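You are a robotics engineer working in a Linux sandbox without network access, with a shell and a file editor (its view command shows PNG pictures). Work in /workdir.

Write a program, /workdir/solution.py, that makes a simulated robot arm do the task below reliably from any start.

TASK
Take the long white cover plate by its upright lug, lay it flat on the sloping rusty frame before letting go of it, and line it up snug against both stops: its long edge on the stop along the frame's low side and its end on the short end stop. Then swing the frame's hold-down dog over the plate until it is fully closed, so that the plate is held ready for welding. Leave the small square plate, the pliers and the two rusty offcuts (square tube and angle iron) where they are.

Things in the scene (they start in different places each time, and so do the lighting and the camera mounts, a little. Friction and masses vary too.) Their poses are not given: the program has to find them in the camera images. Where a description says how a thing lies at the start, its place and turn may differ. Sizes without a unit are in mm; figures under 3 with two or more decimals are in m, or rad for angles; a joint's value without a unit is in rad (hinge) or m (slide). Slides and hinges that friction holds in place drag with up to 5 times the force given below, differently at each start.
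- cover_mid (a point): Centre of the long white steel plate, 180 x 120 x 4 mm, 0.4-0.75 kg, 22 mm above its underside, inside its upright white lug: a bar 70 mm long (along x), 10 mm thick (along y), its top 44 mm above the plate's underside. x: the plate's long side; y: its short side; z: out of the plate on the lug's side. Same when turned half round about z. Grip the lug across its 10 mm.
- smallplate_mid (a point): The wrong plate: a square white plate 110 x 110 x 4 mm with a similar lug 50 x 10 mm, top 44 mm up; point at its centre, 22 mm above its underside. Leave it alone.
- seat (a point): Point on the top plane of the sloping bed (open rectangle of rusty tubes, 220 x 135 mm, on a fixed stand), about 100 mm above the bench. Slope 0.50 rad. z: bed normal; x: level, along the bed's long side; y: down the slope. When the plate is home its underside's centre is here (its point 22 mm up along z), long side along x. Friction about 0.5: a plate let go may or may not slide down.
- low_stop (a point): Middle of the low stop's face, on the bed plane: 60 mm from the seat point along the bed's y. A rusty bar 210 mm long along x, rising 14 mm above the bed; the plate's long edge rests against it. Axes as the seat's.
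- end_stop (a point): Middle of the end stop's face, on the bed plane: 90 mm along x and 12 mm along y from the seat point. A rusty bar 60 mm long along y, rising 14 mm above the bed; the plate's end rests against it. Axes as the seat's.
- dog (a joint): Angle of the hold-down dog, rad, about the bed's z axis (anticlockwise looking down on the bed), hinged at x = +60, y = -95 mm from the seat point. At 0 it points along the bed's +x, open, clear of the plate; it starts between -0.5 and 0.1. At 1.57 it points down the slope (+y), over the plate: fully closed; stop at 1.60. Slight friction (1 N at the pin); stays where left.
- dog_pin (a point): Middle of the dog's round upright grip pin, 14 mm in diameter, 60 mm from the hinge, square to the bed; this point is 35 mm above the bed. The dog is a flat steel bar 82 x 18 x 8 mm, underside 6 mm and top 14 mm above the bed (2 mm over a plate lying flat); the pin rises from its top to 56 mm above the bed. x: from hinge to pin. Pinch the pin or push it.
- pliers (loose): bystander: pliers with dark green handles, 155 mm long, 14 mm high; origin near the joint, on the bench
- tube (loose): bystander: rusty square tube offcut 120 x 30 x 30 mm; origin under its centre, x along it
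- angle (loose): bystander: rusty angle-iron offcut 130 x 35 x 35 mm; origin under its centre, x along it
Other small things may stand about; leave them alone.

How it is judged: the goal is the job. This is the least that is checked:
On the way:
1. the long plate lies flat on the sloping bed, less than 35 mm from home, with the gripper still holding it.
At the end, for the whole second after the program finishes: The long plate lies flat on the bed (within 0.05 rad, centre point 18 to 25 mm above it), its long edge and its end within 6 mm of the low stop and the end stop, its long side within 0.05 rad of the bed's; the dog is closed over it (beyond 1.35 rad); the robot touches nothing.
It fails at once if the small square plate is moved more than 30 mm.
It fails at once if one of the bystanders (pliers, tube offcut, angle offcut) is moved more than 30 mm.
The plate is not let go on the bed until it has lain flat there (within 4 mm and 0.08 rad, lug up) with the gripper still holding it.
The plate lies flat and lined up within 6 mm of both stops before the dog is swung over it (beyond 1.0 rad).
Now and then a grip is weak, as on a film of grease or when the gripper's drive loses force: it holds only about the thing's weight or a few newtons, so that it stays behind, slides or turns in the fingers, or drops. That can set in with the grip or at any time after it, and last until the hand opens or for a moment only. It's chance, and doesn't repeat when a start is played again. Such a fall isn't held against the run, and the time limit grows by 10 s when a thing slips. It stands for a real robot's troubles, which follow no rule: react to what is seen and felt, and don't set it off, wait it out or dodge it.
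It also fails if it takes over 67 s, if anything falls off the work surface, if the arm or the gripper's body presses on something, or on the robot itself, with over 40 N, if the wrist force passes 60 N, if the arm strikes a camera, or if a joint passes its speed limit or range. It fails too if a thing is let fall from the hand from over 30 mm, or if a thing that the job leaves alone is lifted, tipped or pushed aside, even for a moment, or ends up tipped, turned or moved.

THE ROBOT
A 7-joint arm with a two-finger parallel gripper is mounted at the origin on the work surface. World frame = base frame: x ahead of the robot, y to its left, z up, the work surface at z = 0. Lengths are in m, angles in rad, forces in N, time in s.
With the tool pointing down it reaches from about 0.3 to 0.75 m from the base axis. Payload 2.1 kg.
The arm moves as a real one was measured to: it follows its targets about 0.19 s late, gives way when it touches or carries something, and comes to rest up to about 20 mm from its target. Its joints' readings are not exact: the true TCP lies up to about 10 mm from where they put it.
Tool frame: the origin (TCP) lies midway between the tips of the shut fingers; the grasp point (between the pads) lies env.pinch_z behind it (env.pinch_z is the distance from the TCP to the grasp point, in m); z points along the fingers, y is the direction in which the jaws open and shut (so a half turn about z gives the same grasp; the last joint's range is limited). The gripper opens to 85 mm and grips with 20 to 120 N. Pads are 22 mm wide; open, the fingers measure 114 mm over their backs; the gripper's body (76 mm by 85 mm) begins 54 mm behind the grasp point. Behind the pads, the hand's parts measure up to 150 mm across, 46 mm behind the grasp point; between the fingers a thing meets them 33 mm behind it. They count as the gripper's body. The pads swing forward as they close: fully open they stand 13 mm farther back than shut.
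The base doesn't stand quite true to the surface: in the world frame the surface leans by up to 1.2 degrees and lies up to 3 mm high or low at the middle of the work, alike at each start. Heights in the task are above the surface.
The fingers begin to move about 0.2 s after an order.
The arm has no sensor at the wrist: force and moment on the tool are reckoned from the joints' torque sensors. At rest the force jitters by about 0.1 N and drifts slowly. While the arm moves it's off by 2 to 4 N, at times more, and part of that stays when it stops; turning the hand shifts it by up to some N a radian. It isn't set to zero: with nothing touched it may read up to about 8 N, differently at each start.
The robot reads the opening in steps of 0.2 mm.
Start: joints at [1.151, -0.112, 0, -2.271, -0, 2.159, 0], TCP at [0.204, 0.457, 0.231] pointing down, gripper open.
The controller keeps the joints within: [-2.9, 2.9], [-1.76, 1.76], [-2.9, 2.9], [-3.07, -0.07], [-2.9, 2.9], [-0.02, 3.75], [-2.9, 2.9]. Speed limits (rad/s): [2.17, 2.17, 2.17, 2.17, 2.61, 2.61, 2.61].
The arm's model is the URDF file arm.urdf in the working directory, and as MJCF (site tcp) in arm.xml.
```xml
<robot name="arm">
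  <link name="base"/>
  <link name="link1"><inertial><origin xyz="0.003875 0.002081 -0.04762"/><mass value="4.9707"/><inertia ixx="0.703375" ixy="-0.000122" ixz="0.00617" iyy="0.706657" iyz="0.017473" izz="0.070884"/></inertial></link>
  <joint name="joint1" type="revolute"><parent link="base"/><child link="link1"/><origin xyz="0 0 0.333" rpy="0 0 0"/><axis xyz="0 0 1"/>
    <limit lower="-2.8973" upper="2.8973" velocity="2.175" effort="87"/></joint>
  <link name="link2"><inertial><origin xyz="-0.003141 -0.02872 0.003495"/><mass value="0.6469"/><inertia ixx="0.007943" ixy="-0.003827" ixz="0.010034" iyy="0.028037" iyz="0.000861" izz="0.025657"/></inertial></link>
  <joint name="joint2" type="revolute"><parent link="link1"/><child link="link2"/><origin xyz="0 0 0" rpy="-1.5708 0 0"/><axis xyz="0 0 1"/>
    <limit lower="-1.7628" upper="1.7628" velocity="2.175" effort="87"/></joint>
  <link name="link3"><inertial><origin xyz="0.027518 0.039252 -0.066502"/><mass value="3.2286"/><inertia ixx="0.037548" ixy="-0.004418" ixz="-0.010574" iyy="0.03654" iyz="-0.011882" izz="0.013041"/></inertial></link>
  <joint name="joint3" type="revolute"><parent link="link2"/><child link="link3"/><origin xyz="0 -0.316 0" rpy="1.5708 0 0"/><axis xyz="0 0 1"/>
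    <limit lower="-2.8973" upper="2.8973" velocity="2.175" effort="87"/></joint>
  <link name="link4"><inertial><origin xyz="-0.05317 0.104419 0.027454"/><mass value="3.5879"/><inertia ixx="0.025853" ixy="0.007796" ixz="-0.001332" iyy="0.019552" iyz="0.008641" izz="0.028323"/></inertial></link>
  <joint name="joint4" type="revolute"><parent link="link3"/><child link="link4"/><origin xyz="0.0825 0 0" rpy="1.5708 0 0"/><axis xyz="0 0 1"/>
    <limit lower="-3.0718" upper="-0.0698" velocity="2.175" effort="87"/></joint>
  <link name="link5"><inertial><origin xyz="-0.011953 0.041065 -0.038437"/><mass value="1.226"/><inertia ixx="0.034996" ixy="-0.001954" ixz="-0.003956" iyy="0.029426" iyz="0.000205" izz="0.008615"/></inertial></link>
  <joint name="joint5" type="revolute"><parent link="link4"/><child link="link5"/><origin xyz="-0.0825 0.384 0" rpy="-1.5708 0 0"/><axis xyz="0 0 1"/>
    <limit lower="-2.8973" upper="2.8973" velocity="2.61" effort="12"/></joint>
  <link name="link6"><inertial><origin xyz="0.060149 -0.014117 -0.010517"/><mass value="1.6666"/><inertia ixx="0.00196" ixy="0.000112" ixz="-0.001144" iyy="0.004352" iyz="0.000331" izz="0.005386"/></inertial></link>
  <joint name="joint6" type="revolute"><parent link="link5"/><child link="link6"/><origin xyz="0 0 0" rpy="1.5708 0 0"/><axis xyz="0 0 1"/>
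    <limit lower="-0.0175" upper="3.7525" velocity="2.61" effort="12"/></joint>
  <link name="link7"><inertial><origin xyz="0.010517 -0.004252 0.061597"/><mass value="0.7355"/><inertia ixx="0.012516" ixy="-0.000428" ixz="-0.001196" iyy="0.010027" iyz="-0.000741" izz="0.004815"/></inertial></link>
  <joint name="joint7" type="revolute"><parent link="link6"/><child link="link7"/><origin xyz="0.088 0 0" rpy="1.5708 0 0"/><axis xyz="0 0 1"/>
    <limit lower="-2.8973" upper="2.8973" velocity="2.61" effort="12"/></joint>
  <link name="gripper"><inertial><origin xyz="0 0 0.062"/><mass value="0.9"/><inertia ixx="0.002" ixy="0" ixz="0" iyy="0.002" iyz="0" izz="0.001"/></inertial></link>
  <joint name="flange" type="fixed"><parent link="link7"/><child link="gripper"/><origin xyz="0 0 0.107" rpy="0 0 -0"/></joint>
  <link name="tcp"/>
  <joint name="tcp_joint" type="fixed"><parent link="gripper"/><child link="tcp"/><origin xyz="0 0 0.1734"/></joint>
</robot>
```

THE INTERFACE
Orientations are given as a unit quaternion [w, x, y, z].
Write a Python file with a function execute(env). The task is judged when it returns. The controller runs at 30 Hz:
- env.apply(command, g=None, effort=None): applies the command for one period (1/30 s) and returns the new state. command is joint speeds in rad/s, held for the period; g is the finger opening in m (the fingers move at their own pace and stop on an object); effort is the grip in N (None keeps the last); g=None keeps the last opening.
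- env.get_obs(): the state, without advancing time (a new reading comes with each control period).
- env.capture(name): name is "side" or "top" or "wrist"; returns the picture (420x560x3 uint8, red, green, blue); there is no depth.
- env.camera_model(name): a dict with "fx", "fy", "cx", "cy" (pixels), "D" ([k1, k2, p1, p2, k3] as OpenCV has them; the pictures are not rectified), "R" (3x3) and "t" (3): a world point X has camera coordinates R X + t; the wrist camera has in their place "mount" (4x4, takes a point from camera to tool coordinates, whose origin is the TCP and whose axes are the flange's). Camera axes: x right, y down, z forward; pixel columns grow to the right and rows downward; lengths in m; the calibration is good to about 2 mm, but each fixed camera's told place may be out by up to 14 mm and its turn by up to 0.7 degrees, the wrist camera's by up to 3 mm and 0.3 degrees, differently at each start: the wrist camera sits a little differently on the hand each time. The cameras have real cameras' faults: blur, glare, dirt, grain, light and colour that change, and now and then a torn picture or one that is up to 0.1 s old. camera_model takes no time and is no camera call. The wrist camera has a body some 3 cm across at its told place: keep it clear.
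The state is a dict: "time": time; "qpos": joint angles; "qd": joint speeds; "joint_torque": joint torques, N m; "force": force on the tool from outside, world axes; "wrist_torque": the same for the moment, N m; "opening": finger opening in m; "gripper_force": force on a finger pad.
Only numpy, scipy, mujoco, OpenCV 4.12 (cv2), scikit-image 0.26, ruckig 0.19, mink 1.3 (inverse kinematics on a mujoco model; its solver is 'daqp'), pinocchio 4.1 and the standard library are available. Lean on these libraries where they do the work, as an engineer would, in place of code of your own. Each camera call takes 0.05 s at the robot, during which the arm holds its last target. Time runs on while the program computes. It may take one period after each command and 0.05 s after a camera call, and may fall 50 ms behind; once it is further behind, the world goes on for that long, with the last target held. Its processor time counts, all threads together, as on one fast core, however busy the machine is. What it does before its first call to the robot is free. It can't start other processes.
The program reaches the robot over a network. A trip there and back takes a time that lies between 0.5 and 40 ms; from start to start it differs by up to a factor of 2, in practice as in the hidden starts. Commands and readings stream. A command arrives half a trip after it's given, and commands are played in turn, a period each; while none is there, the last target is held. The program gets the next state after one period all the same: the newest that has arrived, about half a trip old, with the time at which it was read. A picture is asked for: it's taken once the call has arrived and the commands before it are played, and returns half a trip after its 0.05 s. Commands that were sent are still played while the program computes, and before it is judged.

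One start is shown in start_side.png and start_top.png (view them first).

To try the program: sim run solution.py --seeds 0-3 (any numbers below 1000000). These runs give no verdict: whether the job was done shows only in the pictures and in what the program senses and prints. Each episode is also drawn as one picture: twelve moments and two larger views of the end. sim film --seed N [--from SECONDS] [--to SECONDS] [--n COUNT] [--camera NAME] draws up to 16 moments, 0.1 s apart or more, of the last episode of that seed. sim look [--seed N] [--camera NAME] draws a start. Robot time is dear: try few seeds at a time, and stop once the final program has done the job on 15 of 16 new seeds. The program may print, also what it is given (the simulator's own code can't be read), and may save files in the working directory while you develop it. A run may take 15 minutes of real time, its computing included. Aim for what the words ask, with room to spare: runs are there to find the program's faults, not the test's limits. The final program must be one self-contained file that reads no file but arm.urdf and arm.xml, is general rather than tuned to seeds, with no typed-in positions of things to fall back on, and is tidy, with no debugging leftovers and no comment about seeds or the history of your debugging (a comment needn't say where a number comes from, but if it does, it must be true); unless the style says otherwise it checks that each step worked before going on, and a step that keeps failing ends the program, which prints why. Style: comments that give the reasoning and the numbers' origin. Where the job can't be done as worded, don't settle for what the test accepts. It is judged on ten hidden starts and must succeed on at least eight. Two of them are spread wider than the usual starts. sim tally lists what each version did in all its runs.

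View /workdir/start_side.png

View /workdir/start_top.png

```bash
cd /workdir; ls -la; cat arm.xml; sim --help; nproc
```

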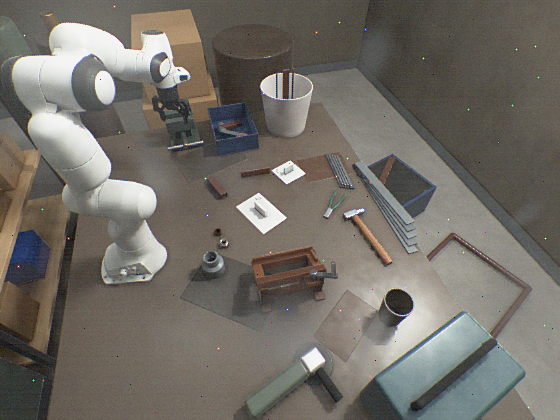

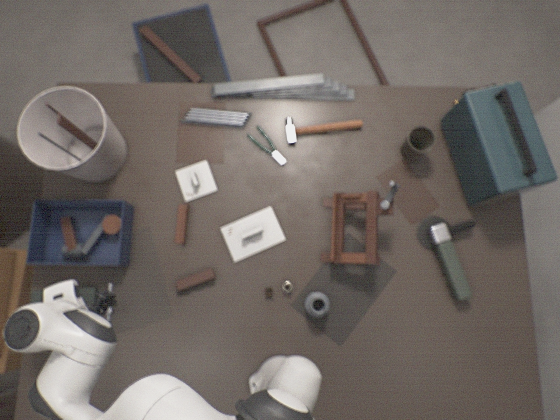

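```text
total 852
drwxr-xr-x  3 agent agent   4096 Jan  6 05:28 .
drwxr-xr-x 23 root  root    4096 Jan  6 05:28 ..
-rw-r--r--  1 agent agent   3563 Jan  1  1970 arm.urdf
-rw-r--r--  1 agent agent   2533 Jan  1  1970 arm.xml
drwxr-xr-x  2 agent agent   4096 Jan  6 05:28 pics
-rw-r--r--  1 agent agent 426684 Jan  1  1970 start_side.png
-rw-r--r--  1 agent agent 418964 Jan  1  1970 start_top.png
<mujoco model="arm">
  <compiler angle="radian" eulerseq="XYZ"/>
  <worldbody>
    <body name="link1" pos="0 0 0.333" euler="0 0 0">
      <joint name="joint1" axis="0 0 1" range="-2.8973 2.8973" armature="0.159"/>
      <inertial pos="0.003875 0.002081 -0.04762" mass="4.9707" fullinertia="0.703375 0.706657 0.070884 -0.000122 0.00617 0.017473"/>
      <body name="link2" pos="0 0 0" euler="-1.5708 0 0">
        <joint name="joint2" axis="0 0 1" range="-1.7628 1.7628" armature="0.119"/>
        <inertial pos="-0.003141 -0.02872 0.003495" mass="0.6469" fullinertia="0.007943 0.028037 0.025657 -0.003827 0.010034 0.000861"/>
        <body name="link3" pos="0 -0.316 0" euler="1.5708 0 0">
          <joint name="joint3" axis="0 0 1" range="-2.8973 2.8973" armature="0.101"/>
          <inertial pos="0.027518 0.039252 -0.066502" mass="3.2286" fullinertia="0.037548 0.03654 0.013041 -0.004418 -0.010574 -0.011882"/>
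          <body name="link4" pos="0.0825 0 0" euler="1.5708 0 0">
            <joint name="joint4" axis="0 0 1" range="-3.0718 -0.0698" armature="0.0946"/>
            <inertial pos="-0.05317 0.104419 0.027454" mass="3.5879" fullinertia="0.025853 0.019552 0.028323 0.007796 -0.001332 0.008641"/>
            <body name="link5" pos="-0.0825 0.384 0" euler="-1.5708 0 0">
              <joint name="joint5" axis="0 0 1" range="-2.8973 2.8973" armature="0.0529"/>
              <inertial pos="-0.011953 0.041065 -0.038437" mass="1.226" fullinertia="0.034996 0.029426 0.008615 -0.001954 -0.003956 0.000205"/>
              <body name="link6" pos="0 0 0" euler="1.5708 0 0">
                <joint name="joint6" axis="0 0 1" range="-0.0175 3.7525" armature="0.0323"/>
                <inertial pos="0.060149 -0.014117 -0.010517" mass="1.6666" fullinertia="0.00196 0.004352 0.005386 0.000112 -0.001144 0.000331"/>
                <body name="link7" pos="0.088 0 0" euler="1.5708 0 0">
                  <joint name="joint7" axis="0 0 1" range="-2.8973 2.8973" armature="0.027"/>
                  <inertial pos="0.010517 -0.004252 0.061597" mass="0.7355" fullinertia="0.012516 0.010027 0.004815 -0.000428 -0.001196 -0.000741"/>
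                  <body name="gripper" pos="0 0 0.107" euler="0 0 -0">
                    <inertial pos="0 0 0.062" mass="0.9" diaginertia="0.002 0.002 0.001"/>
                    <site name="tcp" pos="0 0 0.1734"/>
                  </body>
                </body>
              </body>
            </body>
          </body>
        </body>
      </body>
    </body>
  </worldbody>
</mujoco>usage: sim [-h] {run,look,film,tally} ...

positional arguments:
  {run,look,film,tally}

options:
  -h, --help            show this help message and exit
4
```

```bash
cd /workdir; sim run --help; sim look --help; sim film --help; sim tally; for s in 1 2 3; do sim look --seed $s; done; ls pics; python -V; python -c "import matplotlib"
```

```text
usage: sim run [-h] [--seeds SEEDS] [--film] program

positional arguments:
  program

options:
  -h, --help     show this help message and exit
  --seeds SEEDS
  --film
usage: sim look [-h] [--seed SEED] [--camera CAMERA]

options:
  -h, --help       show this help message and exit
  --seed SEED
  --camera CAMERA
usage: sim film [-h] [--seed SEED] [--from START] [--to STOP] [--n N]
                [--camera CAMERA]

options:
  -h, --help       show this help message and exit
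  --seed SEED
  --from START
  --to STOP
  --n N
  --camera CAMERA
no runs yet
picture: /workdir/pics/look_1.png
picture: /workdir/pics/look_2.png
picture: /workdir/pics/look_3.png
look_1.png
look_2.png
look_3.png
Python 3.13.15
Traceback (most recent call last):
  File "<string>", line 1, in <module>
    import matplotlib
ModuleNotFoundError: No module named 'matplotlib'
```

View /workdir/pics/look_1.png

View /workdir/pics/look_2.png

View /workdir/pics/look_3.png

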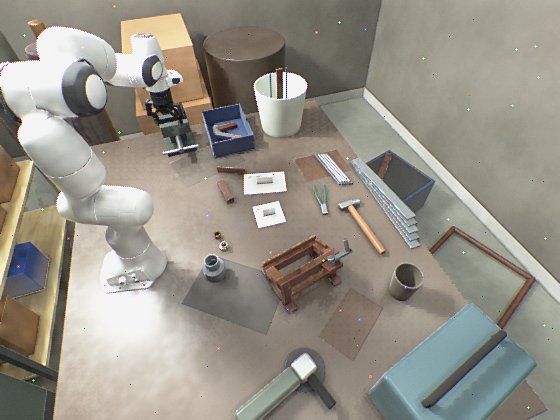

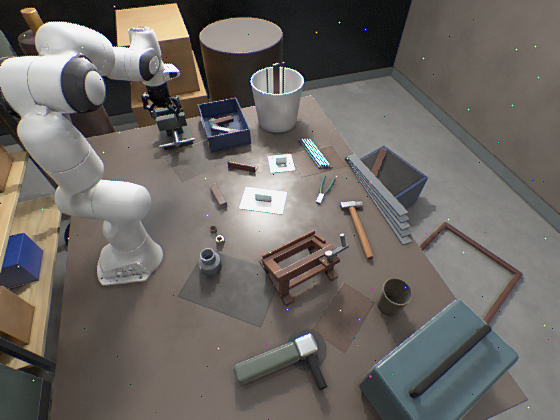

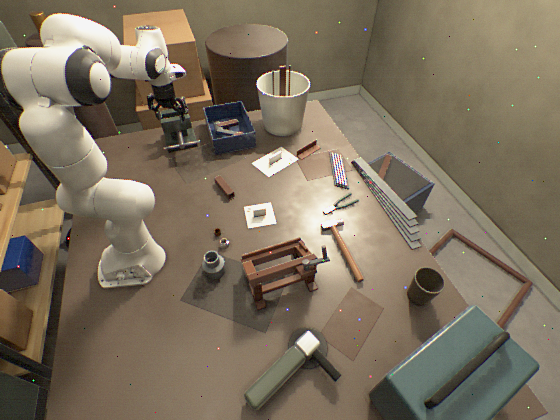

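```bash
cd /workdir; mkdir -p dev data; cat > dev/p0.py <<'E'
import numpy as np, cv2, pickle
def execute(env):
    np.set_printoptions(precision=4,suppress=True)
    print(env.pinch_z, [a for a in dir(env) if not a.startswith('_')])
    print(env.get_obs())
    for c in ['side','top','wrist']:
        print(c, env.camera_model(c))
        cv2.imwrite(f'data/p0_{c}.png', env.capture(c)[...,::-1])
E
sim run dev/p0.py --seeds 0; for s in 4 5 6 7 8 9 10 11 12; do sim look --seed $s --camera top; done; ls pics
```

```text
seed 0: ran (1.5 s)
  peaks (forces smoothed over 0.04 s; joint_speed as a share of its limit): {'wrist_N': 0.04, 'joint_speed': 0.0}
  printed:
    0.0187 ['IKError', 'apply', 'camera_model', 'capture', 'get_obs', 'pinch_z']
    {'time': 0.0, 'qpos': array([ 1.151 , -0.1063,  0.    , -2.2751, -0.    ,  2.1589,  0.    ]), 'qd': array([-0.003 , -0.001 , -0.0026, -0.0002,  0.0015,  0.0044,  0.0001]), 'joint_torque': array([  0.8165, -27.9873,   0.7097,  23.8708,   0.8098,   2.4505,
            -0.0614]), 'force': array([ 1.818 ,  1.4649, -2.3242]), 'wrist_torque': array([ 0.1762, -0.4053, -0.1186]), 'gripper_force': 0.0, 'opening': 0.085332}
    side {'fx': 320.55625000000003, 'fy': 320.6525, 'cx': 281.67, 'cy': 203.83875, 'D': array([-0.0326,  0.0369, -0.0002, -0.0002, -0.0128]), 'R': array([[ 0.9555, -0.295 ,  0.0047],
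           [-0.221 , -0.7261, -0.6511],
           [ 0.1955,  0.6211, -0.7589]]), 't': array([-0.4934,  0.1908,  1.1344])}
    top {'fx': 401.74166666666673, 'fy': 401.74166666666673, 'cx': 279.5, 'cy': 209.5, 'D': array([-0.,  0.,  0.,  0.,  0.]), 'R': array([[-0.0306, -0.9994,  0.0144],
           [-0.9785,  0.0271, -0.2046],
           [ 0.2041, -0.0203, -0.9787]]), 't': array([0.0052, 0.5368, 1.2184])}
    wrist {'fx': 338.93125000000003, 'fy': 338.4675, 'cx': 288.03125, 'cy': 212.69375, 'D': array([-0.0568,  0.0683, -0.0002,  0.0008, -0.0218]), 'mount': array([[-0.0005,  0.9647,  0.2633, -0.0677],
           [-1.    , -0.0006,  0.0002, -0.0027],
           [ 0.0004, -0.2633,  0.9647, -0.1433],
           [ 0.    ,  0.    ,  0.    ,  1.    ]])}
1 run
picture: /workdir/pics/look_4.png
picture: /workdir/pics/look_5.png
picture: /workdir/pics/look_6.png
picture: /workdir/pics/look_7.png
picture: /workdir/pics/look_8.png
picture: /workdir/pics/look_9.png
picture: /workdir/pics/look_10.png
picture: /workdir/pics/look_11.png
picture: /workdir/pics/look_12.png
look_1.png
look_10.png
look_11.png
look_12.png
look_2.png
look_3.png
look_4.png
look_5.png
look_6.png
look_7.png
look_8.png
look_9.png
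```

```bash
cd /workdir; cat > dev/mont.py <<'E'
import sys,cv2,numpy as np
def mont(ims,cols,out,scale=1):
    ims=[cv2.resize(i,None,fx=scale,fy=scale,interpolation=cv2.INTER_CUBIC) if scale!=1 else i for i in ims]
    while len(ims)%cols: ims.append(np.zeros_like(ims[0]))
    cv2.imwrite(out,np.vstack([np.hstack(ims[i:i+cols]) for i in range(0,len(ims),cols)]))
if __name__=='__main__':
    mont([cv2.imread(f) for f in sys.argv[4:]],int(sys.argv[2]),sys.argv[1],float(sys.argv[3]))
E
python dev/mont.py pics/m.png 3 1 pics/look_{4,5,6,7,8,9,10,11,12}.png
```

View /workdir/pics/m.png

View /workdir/data/p0_wrist.png

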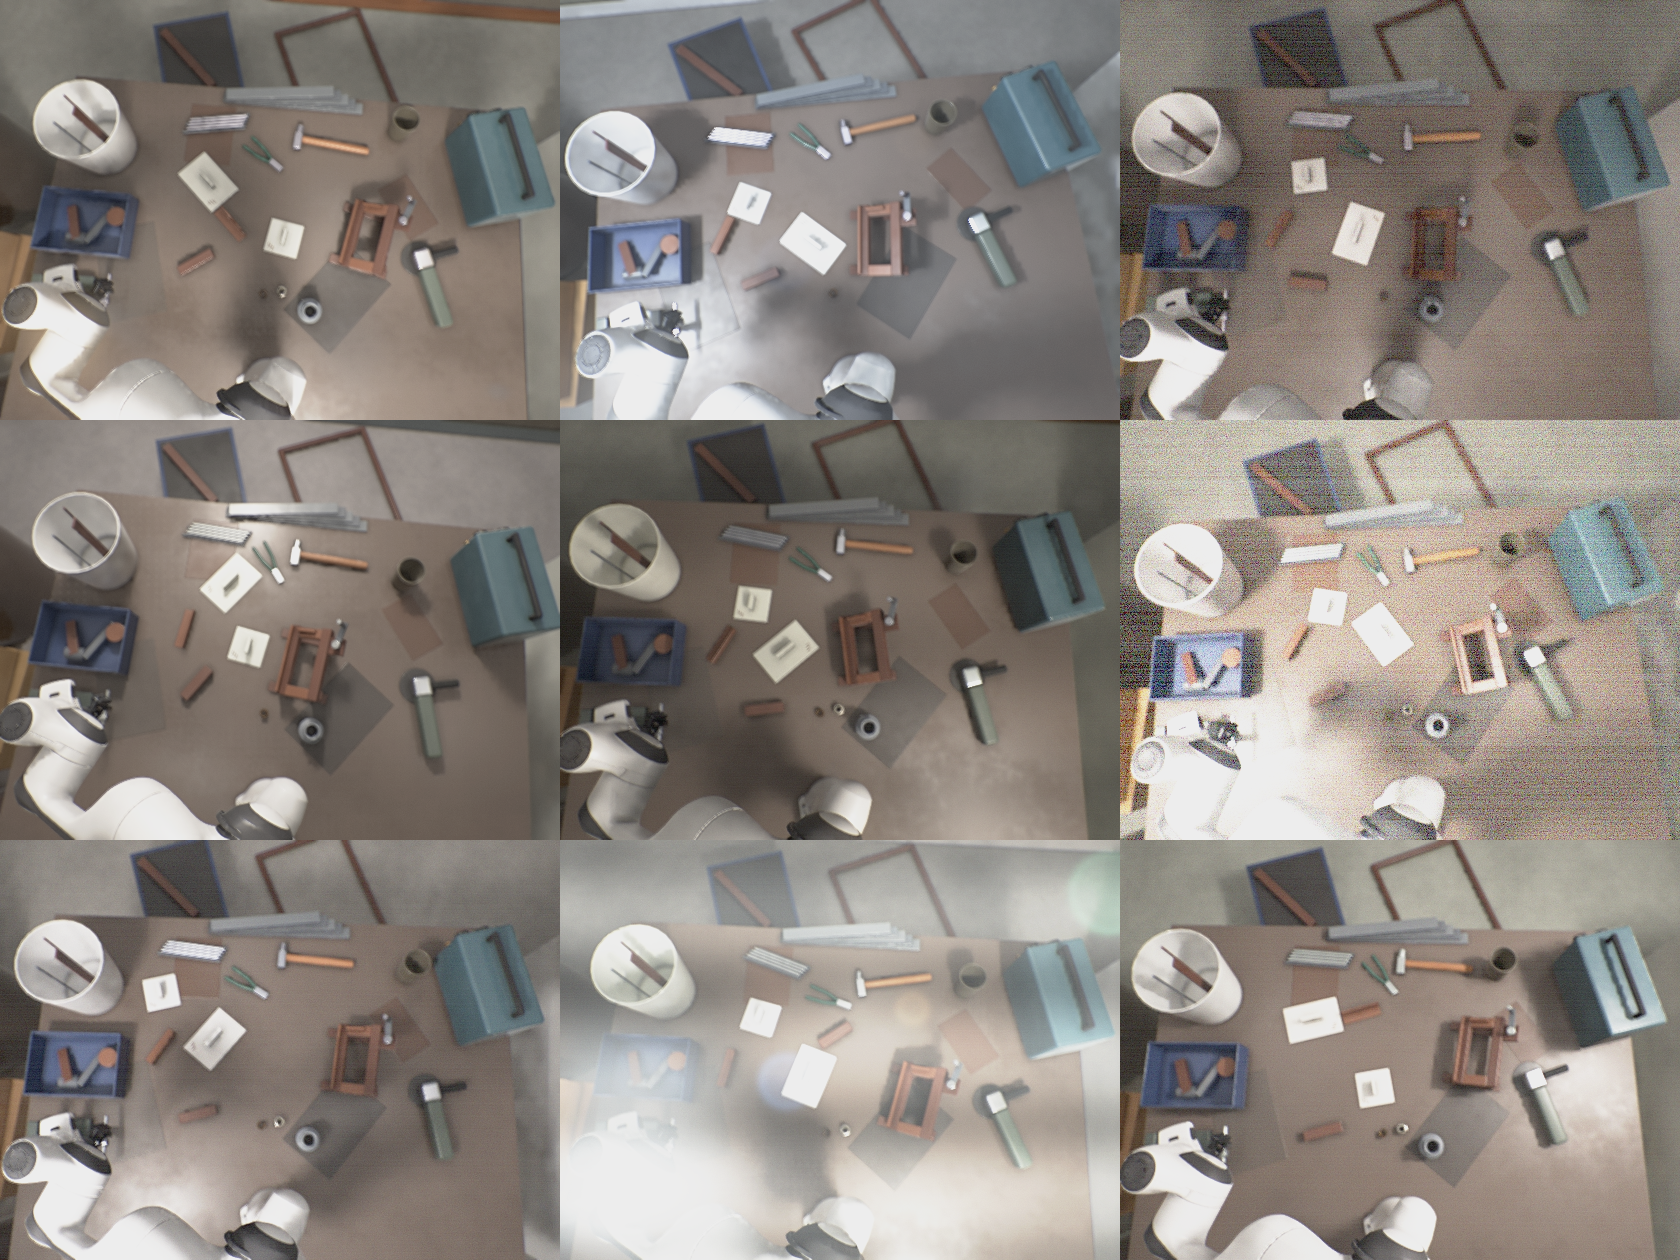

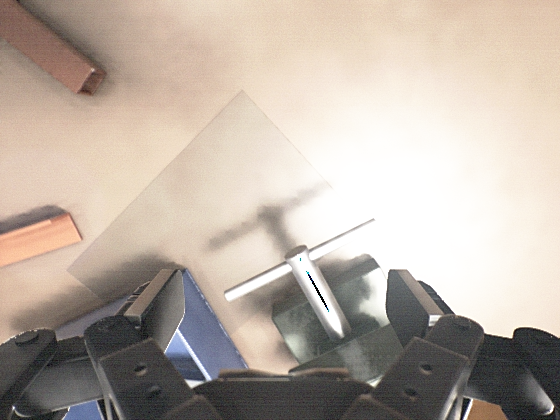

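```bash
cd /workdir; cat > dev/p1.py <<'E'
import numpy as np, cv2, pickle, mujoco, time, os
from scipy.spatial.transform import Rotation as Rot
DT=1/30
M=mujoco.MjModel.from_xml_path('arm.xml'); D=mujoco.MjData(M)
def fk(q):
    D.qpos[:]=q; mujoco.mj_kinematics(M,D); T=np.eye(4); T[:3,:3]=D.site_xmat[0].reshape(3,3); T[:3,3]=D.site_xpos[0]; return T
def jac(q):
    D.qpos[:]=q; mujoco.mj_kinematics(M,D); mujoco.mj_comPos(M,D); J=np.zeros((6,7)); mujoco.mj_jacSite(M,D,J[:3],J[3:],0); return J
def ik(T,q):
    q=q.copy()
    for i in range(100):
        C=fk(q); e=np.r_[T[:3,3]-C[:3,3],Rot.from_matrix(T[:3,:3]@C[:3,:3].T).as_rotvec()]
        J=jac(q); P=np.linalg.pinv(J,1e-4); n=np.zeros(7); n[2]=-q[2]
        dq=P@e+0.3*(n-P@J@n); q+=dq*min(1,0.3/max(abs(dq).max(),1e-9))
    return q
def pose(p,yaw=0,roll=0,pitch=0):
    T=np.eye(4); T[:3,:3]=(Rot.from_euler('ZXY',[yaw,roll,pitch])*Rot.from_euler('x',np.pi)).as_matrix(); T[:3,3]=p; return T
def execute(env):
    np.set_printoptions(precision=4,suppress=True)
    log=[];shots=[]
    st={'q':env.get_obs()['qpos'].copy()}
    def step(q):
        o=env.apply((q-st['q'])/DT); st['q']=q.copy(); log.append((q.copy(),o)); return o
    def go(T,wait=20):
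        q0=st['q'].copy(); q1=ik(T,q0); n=int(max(0.8,abs(q1-q0).max()*1.875/1.3)/DT)
        for i in range(1,n+1):
            s=i/n; s=s**3*(10-15*s+6*s*s); step(q0+s*(q1-q0))
        for i in range(wait): o=step(q1)
        print(o['time'],(fk(o['qpos'])[:3,3]-T[:3,3])*1000,(o['qpos']-q1),o['force'])
    def shot(c):
        im=env.capture(c); o=env.get_obs(); shots.append(dict(cam=c,im=im,q=o['qpos'],T=fk(o['qpos']),model=env.camera_model(c)))
    for c in ['top','top','top','side','side','side']: shot(c)
    for T in [pose([.5,.15,.33]),pose([.5,-.17,.35]),pose([.5,-.17,.27],0,-.5)@pose([0,0,0],0,np.pi),pose([.5,-.1,.26],0,-.5),pose([.55,-.17,.25],0,0),pose([.5,-.08,.25],-1.57,0,-0.5),pose([.5,-.28,.25],1.57,0,-0.5),pose([.42,-.2,.25],0,0,-0.4),pose([.5,.15,.2])]:
        go(T); shot('wrist'); shot('wrist')
    k=len(os.listdir('data'))
    pickle.dump((log,shots),open(f'data/p1_{k}.pkl','wb')); print(k)
E
sim run dev/p1.py --seeds 0; ls data
```

```text
seed 0: ran (25.06 s)
  peaks (forces smoothed over 0.04 s; joint_speed as a share of its limit): {'wrist_N': 8.29, 'joint_speed': 0.63}
  printed:
    2.3 [ 3.1438 -1.0177 -6.4266] [ 0.0039  0.0058 -0.0075 -0.0114  0.      0.0233 -0.0157] [ 5.7585 -1.1591 -5.0455]
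    3.9667 [ 0.3778 -1.0061 -5.4102] [-0.001  -0.0041 -0.0004 -0.0204 -0.0004  0.0251  0.0051] [ 4.1543 -2.9113 -3.9473]
    5.6 [ 1.0604  3.5279 -4.8991] [ 0.0006  0.0217  0.0039  0.0196  0.0209 -0.0183 -0.0132] [ 4.2978 -3.0393 -3.4775]
    7.2 [ 6.0537  1.8308 -4.1995] [-0.0055  0.0169  0.0037  0.0091  0.0047  0.0157 -0.0105] [ 4.4309 -1.3476 -3.736 ]
    8.875 [-6.8464 -3.0926 -2.4832] [-0.0009 -0.0096 -0.0004 -0.0175 -0.0207  0.0015  0.0204] [ 4.1663 -2.6146 -3.3176]
    12.875 [ 6.5125  1.1994 -6.7202] [-0.0092  0.0254 -0.0003  0.0167  0.0215  0.0159 -0.0199] [ 2.1683 -7.3314 -1.2104]
    18.5417 [ -9.7675  10.1849 228.1881] [-0.0119  0.4201 -0.0153  0.0087  0.0205  0.0036  0.0224] [-1.6141  1.826  -1.3511]
    21.4083 [-76.9299  66.2982 378.8514] [-0.0184  0.9047 -0.0115  0.0138  0.021  -0.0068 -0.0008] [2.826  0.2869 2.0657]
    23.6083 [ -72.2703 -210.7957  445.7194] [-0.5183  0.8671 -0.0012 -0.0239  0.2225  0.0058 -0.0078] [ 2.9806 -2.9431  0.4021]
    3
seed 0 drawn, picture: /workdir/pics/film_2_0.png
1 run
p0_side.png
p0_top.png
p0_wrist.png
p1_3.pkl
```

```bash
cd /workdir; cat > dev/v1.py <<'E'
import pickle,sys,numpy as np
sys.path.insert(0,'dev'); from mont import mont
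log,shots=pickle.load(open('data/p1_3.pkl','rb'))
w=[s for s in shots if s['cam']=='wrist'][::2]
np.set_printoptions(precision=3,suppress=True,linewidth=200)
for s in w: print(s['q'])
for q,o in log[::20]: print(round(o['time'],2),q,o['qpos']-q)
mont([s['im'][...,::-1] for s in w],3,'pics/m.png')
E
python dev/v1.py
```

View /workdir/pics/m.png

View /workdir/pics/film_2_0.png

```text
[ 0.295 -0.115 -0.008 -2.032  0.     1.924  0.276]
[-0.329 -0.111 -0.    -1.975 -0.     1.873 -0.323]
[-0.12  -0.09   0.004 -2.218 -0.566  2.089  0.177]
[ 0.019 -0.09   0.004 -2.236 -0.566  2.066  0.306]
[-0.301  0.081 -0.    -1.993 -0.021  2.068 -0.279]
[ 0.056 -0.067 -0.    -2.234 -0.548  2.066  1.911]
[ 2.331 -1.758 -0.016 -1.573 -2.109  0.41  -1.438]
[ 2.409 -1.758 -0.011 -2.642 -2.417  0.398 -0.012]
[ 2.896 -1.629 -0.015 -2.261 -2.886  0.265  0.308]
0.43 [ 1.151 -0.106  0.    -2.275 -0.     2.159  0.   ] [ 0.  0. -0. -0. -0.  0. -0.]
1.1 [ 0.614 -0.115  0.    -2.116 -0.     1.997  0.182] [ 0.264  0.009 -0.008 -0.094  0.     0.108 -0.1  ]
1.77 [ 0.291 -0.12  -0.    -2.021 -0.     1.9    0.291] [ 0.004  0.006 -0.021 -0.012  0.     0.026 -0.042]
2.57 [ 0.274 -0.12  -0.    -2.019 -0.     1.899  0.274] [ 0.022  0.005 -0.008 -0.013  0.     0.025  0.002]
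3.23 [-0.325 -0.107 -0.    -1.955 -0.     1.848 -0.325] [ 0.112 -0.004 -0.02  -0.031 -0.     0.039  0.123]
3.9 [-0.328 -0.107 -0.    -1.955 -0.     1.848 -0.328] [-0.001 -0.004 -0.    -0.02  -0.     0.025  0.005]
4.7 [-0.149 -0.111  0.    -2.198 -0.506  2.072  0.119] [-0.095  0.01  -0.     0.135  0.241 -0.125 -0.231]
5.37 [-0.121 -0.112  0.    -2.237 -0.587  2.108  0.19 ] [ 0.001  0.023  0.004  0.02   0.021 -0.018 -0.013]
6.17 [-0.037 -0.109  0.    -2.242 -0.578  2.075  0.263] [-0.071  0.019  0.004  0.023  0.012  0.015 -0.071]
6.83 [ 0.025 -0.107  0.    -2.245 -0.571  2.051  0.317] [-0.005  0.017  0.004  0.009  0.005  0.016 -0.011]
7.64 [-0.049 -0.062  0.    -2.183 -0.44   2.054  0.175] [ 0.067 -0.028  0.002 -0.053 -0.12   0.012  0.13 ]
8.31 [-0.3    0.09  -0.    -1.976 -0.     2.066 -0.3  ] [ 0.005 -0.028 -0.006 -0.038 -0.039  0.002  0.039]
9.11 [-0.3    0.09  -0.    -1.976 -0.     2.066 -0.299] [-0.001 -0.009 -0.    -0.017 -0.021  0.002  0.02 ]
9.78 [-0.266  0.073 -0.    -2.001 -0.053  2.065 -0.093] [-0.025  0.007 -0.     0.008  0.032  0.003 -0.129]
10.44 [-0.153  0.017  0.    -2.087 -0.23   2.06   0.599] [-0.045  0.053 -0.     0.057  0.079  0.008 -0.275]
11.11 [-0.017 -0.051  0.    -2.189 -0.441  2.054  1.428] [-0.043  0.052 -0.     0.055  0.077  0.013 -0.264]
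11.78 [ 0.058 -0.088  0.    -2.245 -0.558  2.05   1.886] [-0.021  0.036 -0.     0.031  0.042  0.016 -0.113]
12.44 [ 0.065 -0.092  0.    -2.251 -0.569  2.05   1.931] [-0.009  0.025 -0.     0.017  0.022  0.016 -0.021]
13.24 [ 0.067 -0.094 -0.    -2.25  -0.571  2.048  1.927] [-0.012  0.027 -0.     0.016  0.023  0.018 -0.016]
13.91 [ 0.172 -0.19  -0.    -2.219 -0.643  1.973  1.772] [-0.06   0.073 -0.    -0.013  0.049  0.064  0.094]
14.57 [ 0.505 -0.495 -0.    -2.121 -0.871  1.732  1.275] [-0.132  0.141  0.004 -0.029  0.098  0.108  0.214]
15.24 [ 1.029 -0.975 -0.    -1.967 -1.23   1.354  0.495] [-0.193  0.178  0.016 -0.036  0.132  0.123  0.286]
15.91 [ 1.604 -1.501 -0.    -1.799 -1.623  0.94  -0.36 ] [-0.217  0.162  0.007 -0.034  0.132  0.108  0.269]
16.57 [ 2.064 -1.923 -0.    -1.663 -1.939  0.608 -1.045] [-0.129  0.165 -0.015 -0.003  0.09   0.083  0.194]
17.24 [ 2.302 -2.141 -0.    -1.593 -2.102  0.436 -1.4  ] [-0.053  0.383 -0.015 -0.007  0.047  0.035  0.104]
17.91 [ 2.343 -2.179 -0.    -1.581 -2.13   0.407 -1.46 ] [-0.012  0.42  -0.015  0.008  0.021  0.005  0.027]
18.71 [ 2.343 -2.179 -0.    -1.581 -2.13   0.407 -1.46 ] [-0.012  0.42  -0.015  0.009  0.021  0.004  0.022]
19.38 [ 2.362 -2.284 -0.    -1.815 -2.197  0.406 -1.145] [-0.026  0.526 -0.015  0.17   0.057  0.004 -0.189]
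20.04 [ 2.409 -2.557 -0.    -2.422 -2.371  0.405 -0.327] [-0.028  0.814 -0.016  0.233  0.078  0.003 -0.258]
20.71 [ 2.428 -2.663  0.    -2.656 -2.438  0.405 -0.011] [-0.019  0.917 -0.013  0.04   0.03  -0.007 -0.029]
21.38 [ 2.428 -2.663  0.    -2.656 -2.438  0.405 -0.011] [-0.018  0.905 -0.012  0.014  0.021 -0.007 -0.001]
22.18 [ 2.834 -2.594 -0.006 -2.484 -2.714  0.345  0.123] [-0.277  0.836 -0.006 -0.124  0.171  0.048 -0.085]
22.84 [ 3.411 -2.496 -0.014 -2.239 -3.107  0.259  0.314] [-0.515  0.838 -0.001 -0.073  0.22   0.025 -0.04 ]
23.51 [ 3.414 -2.496 -0.014 -2.237 -3.109  0.259  0.315] [-0.518  0.867 -0.001 -0.024  0.222  0.006 -0.008]
```

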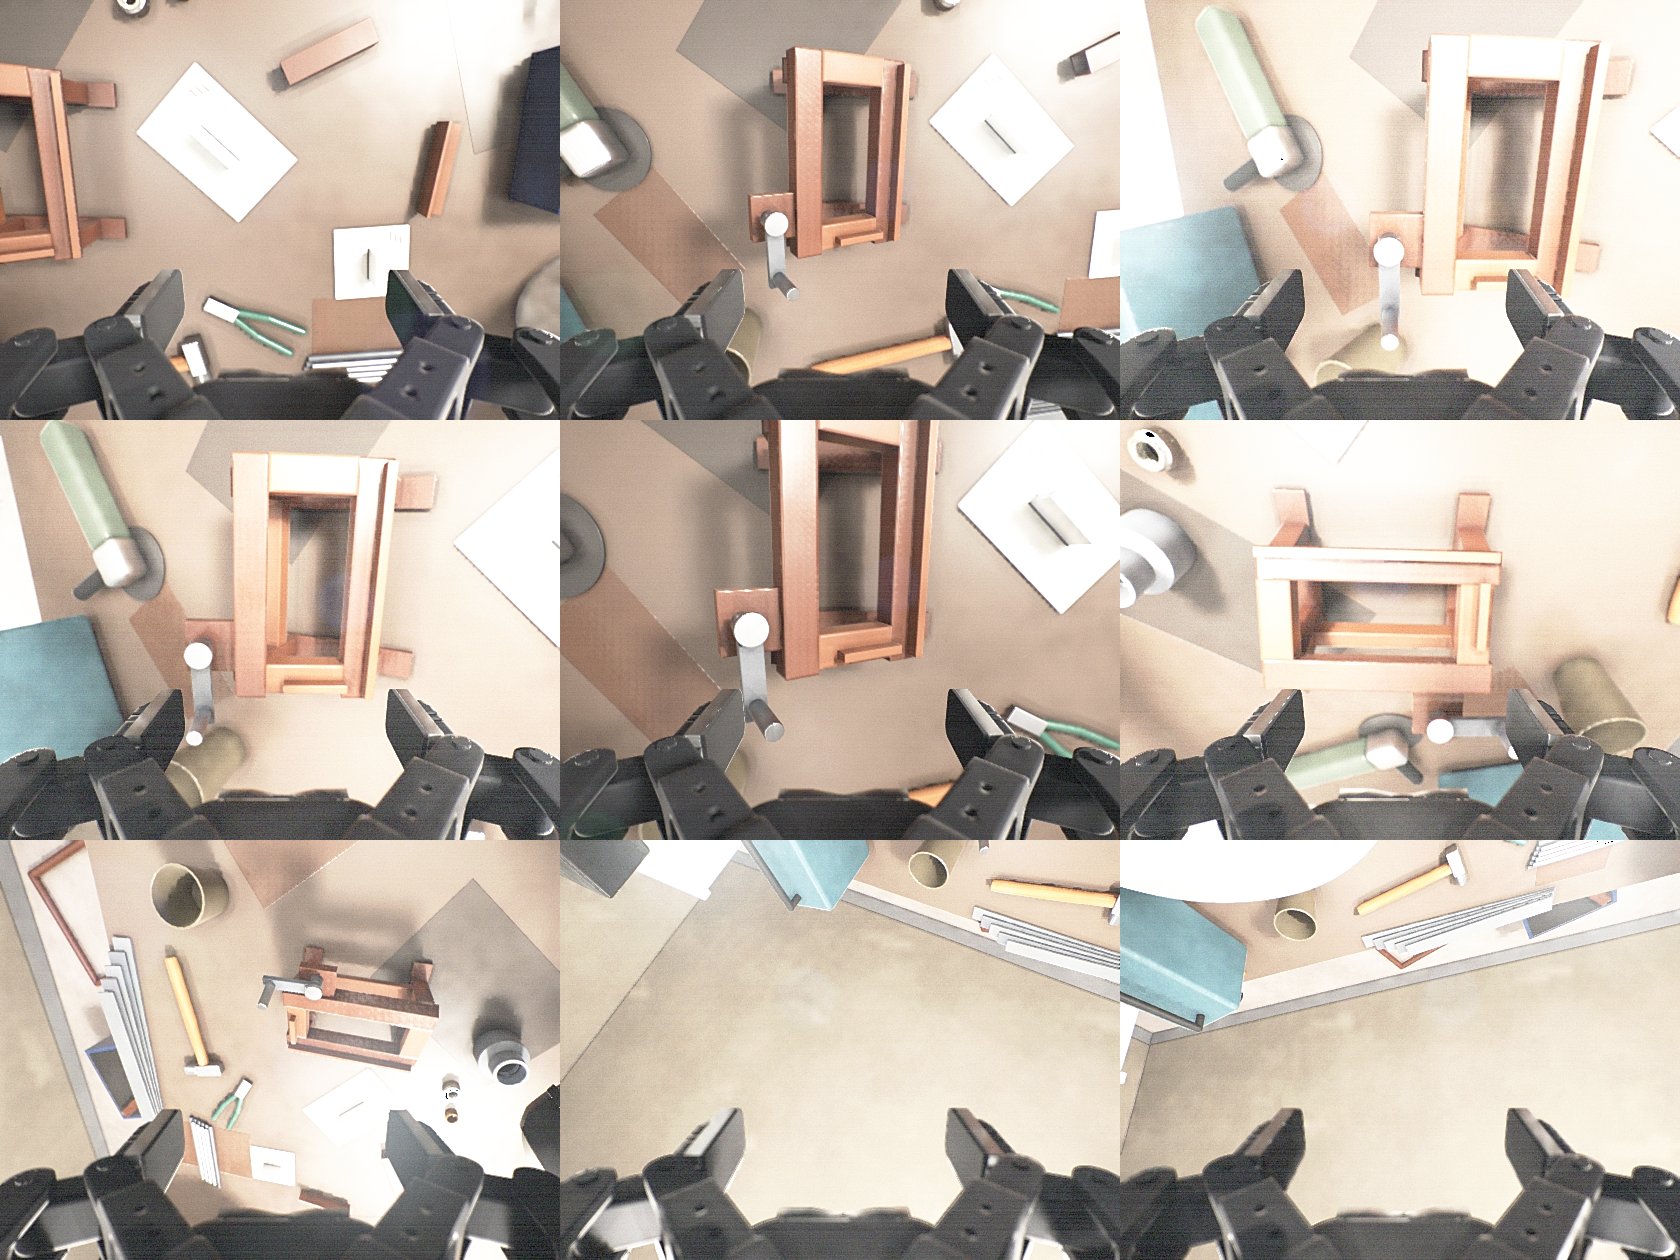

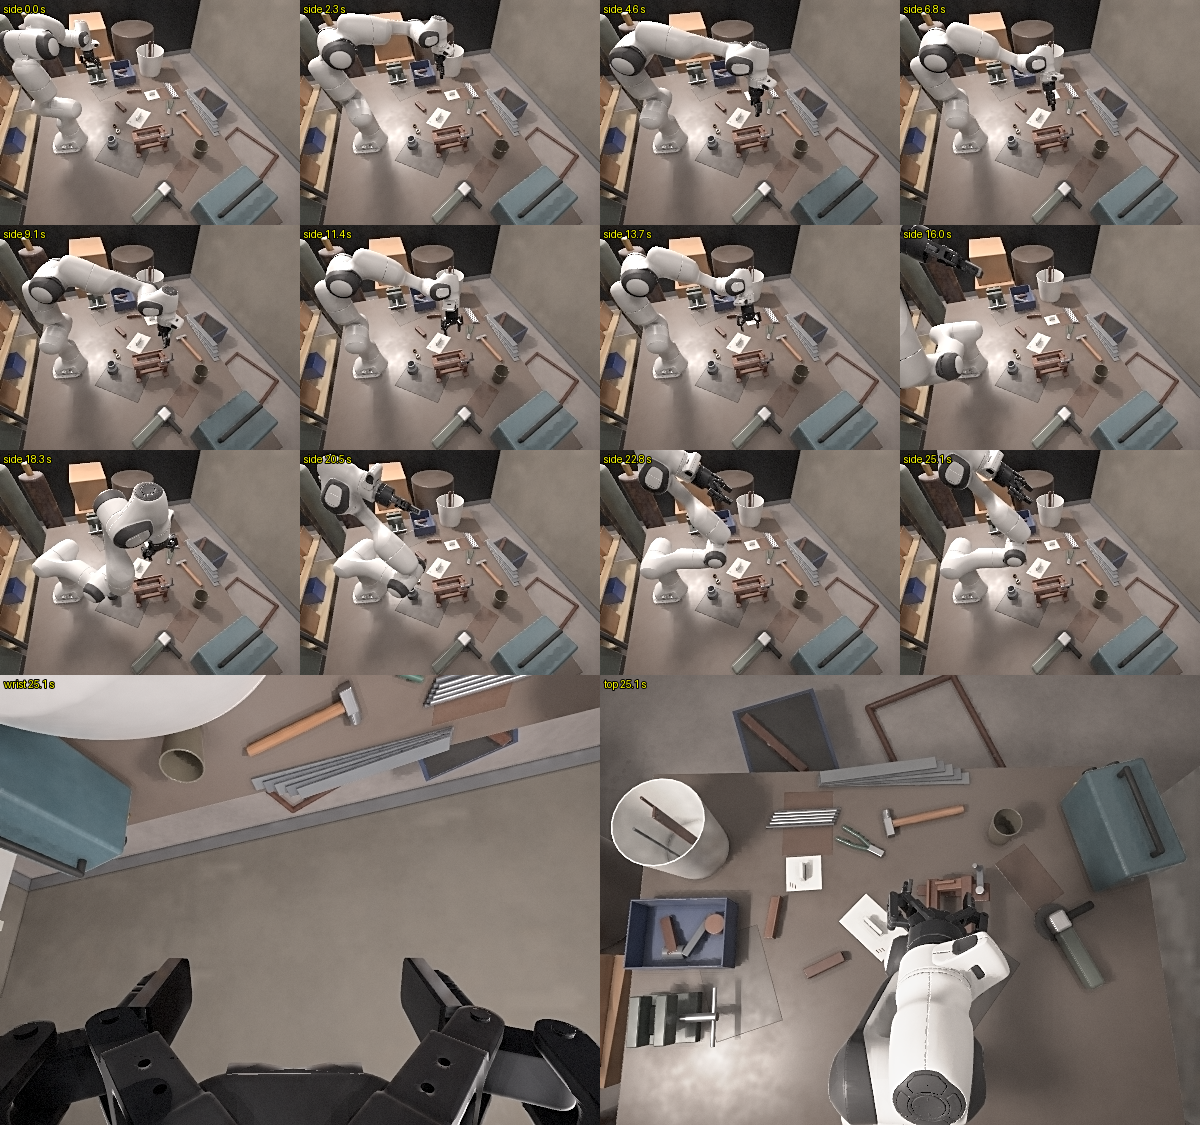

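```bash
cd /workdir; cat > dev/v2.py <<'E'
import pickle,sys,numpy as np,cv2
sys.path.insert(0,'dev'); from mont import mont
log,shots=pickle.load(open('data/p1_3.pkl','rb'))
w=[s for s in shots if s['cam']=='wrist']
av=[((w[i]['im'].astype(float)+w[i+1]['im'])/2) for i in range(0,len(w),2)]
g=lambda a:(255*(a/255)**1.8).astype(np.uint8)[...,::-1]
mont([g(av[1][20:320,130:430]),g(av[3][20:320,160:460]),g(av[4][20:320,120:420]),g(av[5][40:340,110:410])],2,'pics/m.png',3)
E
python dev/v2.py
```

View /workdir/pics/m.png

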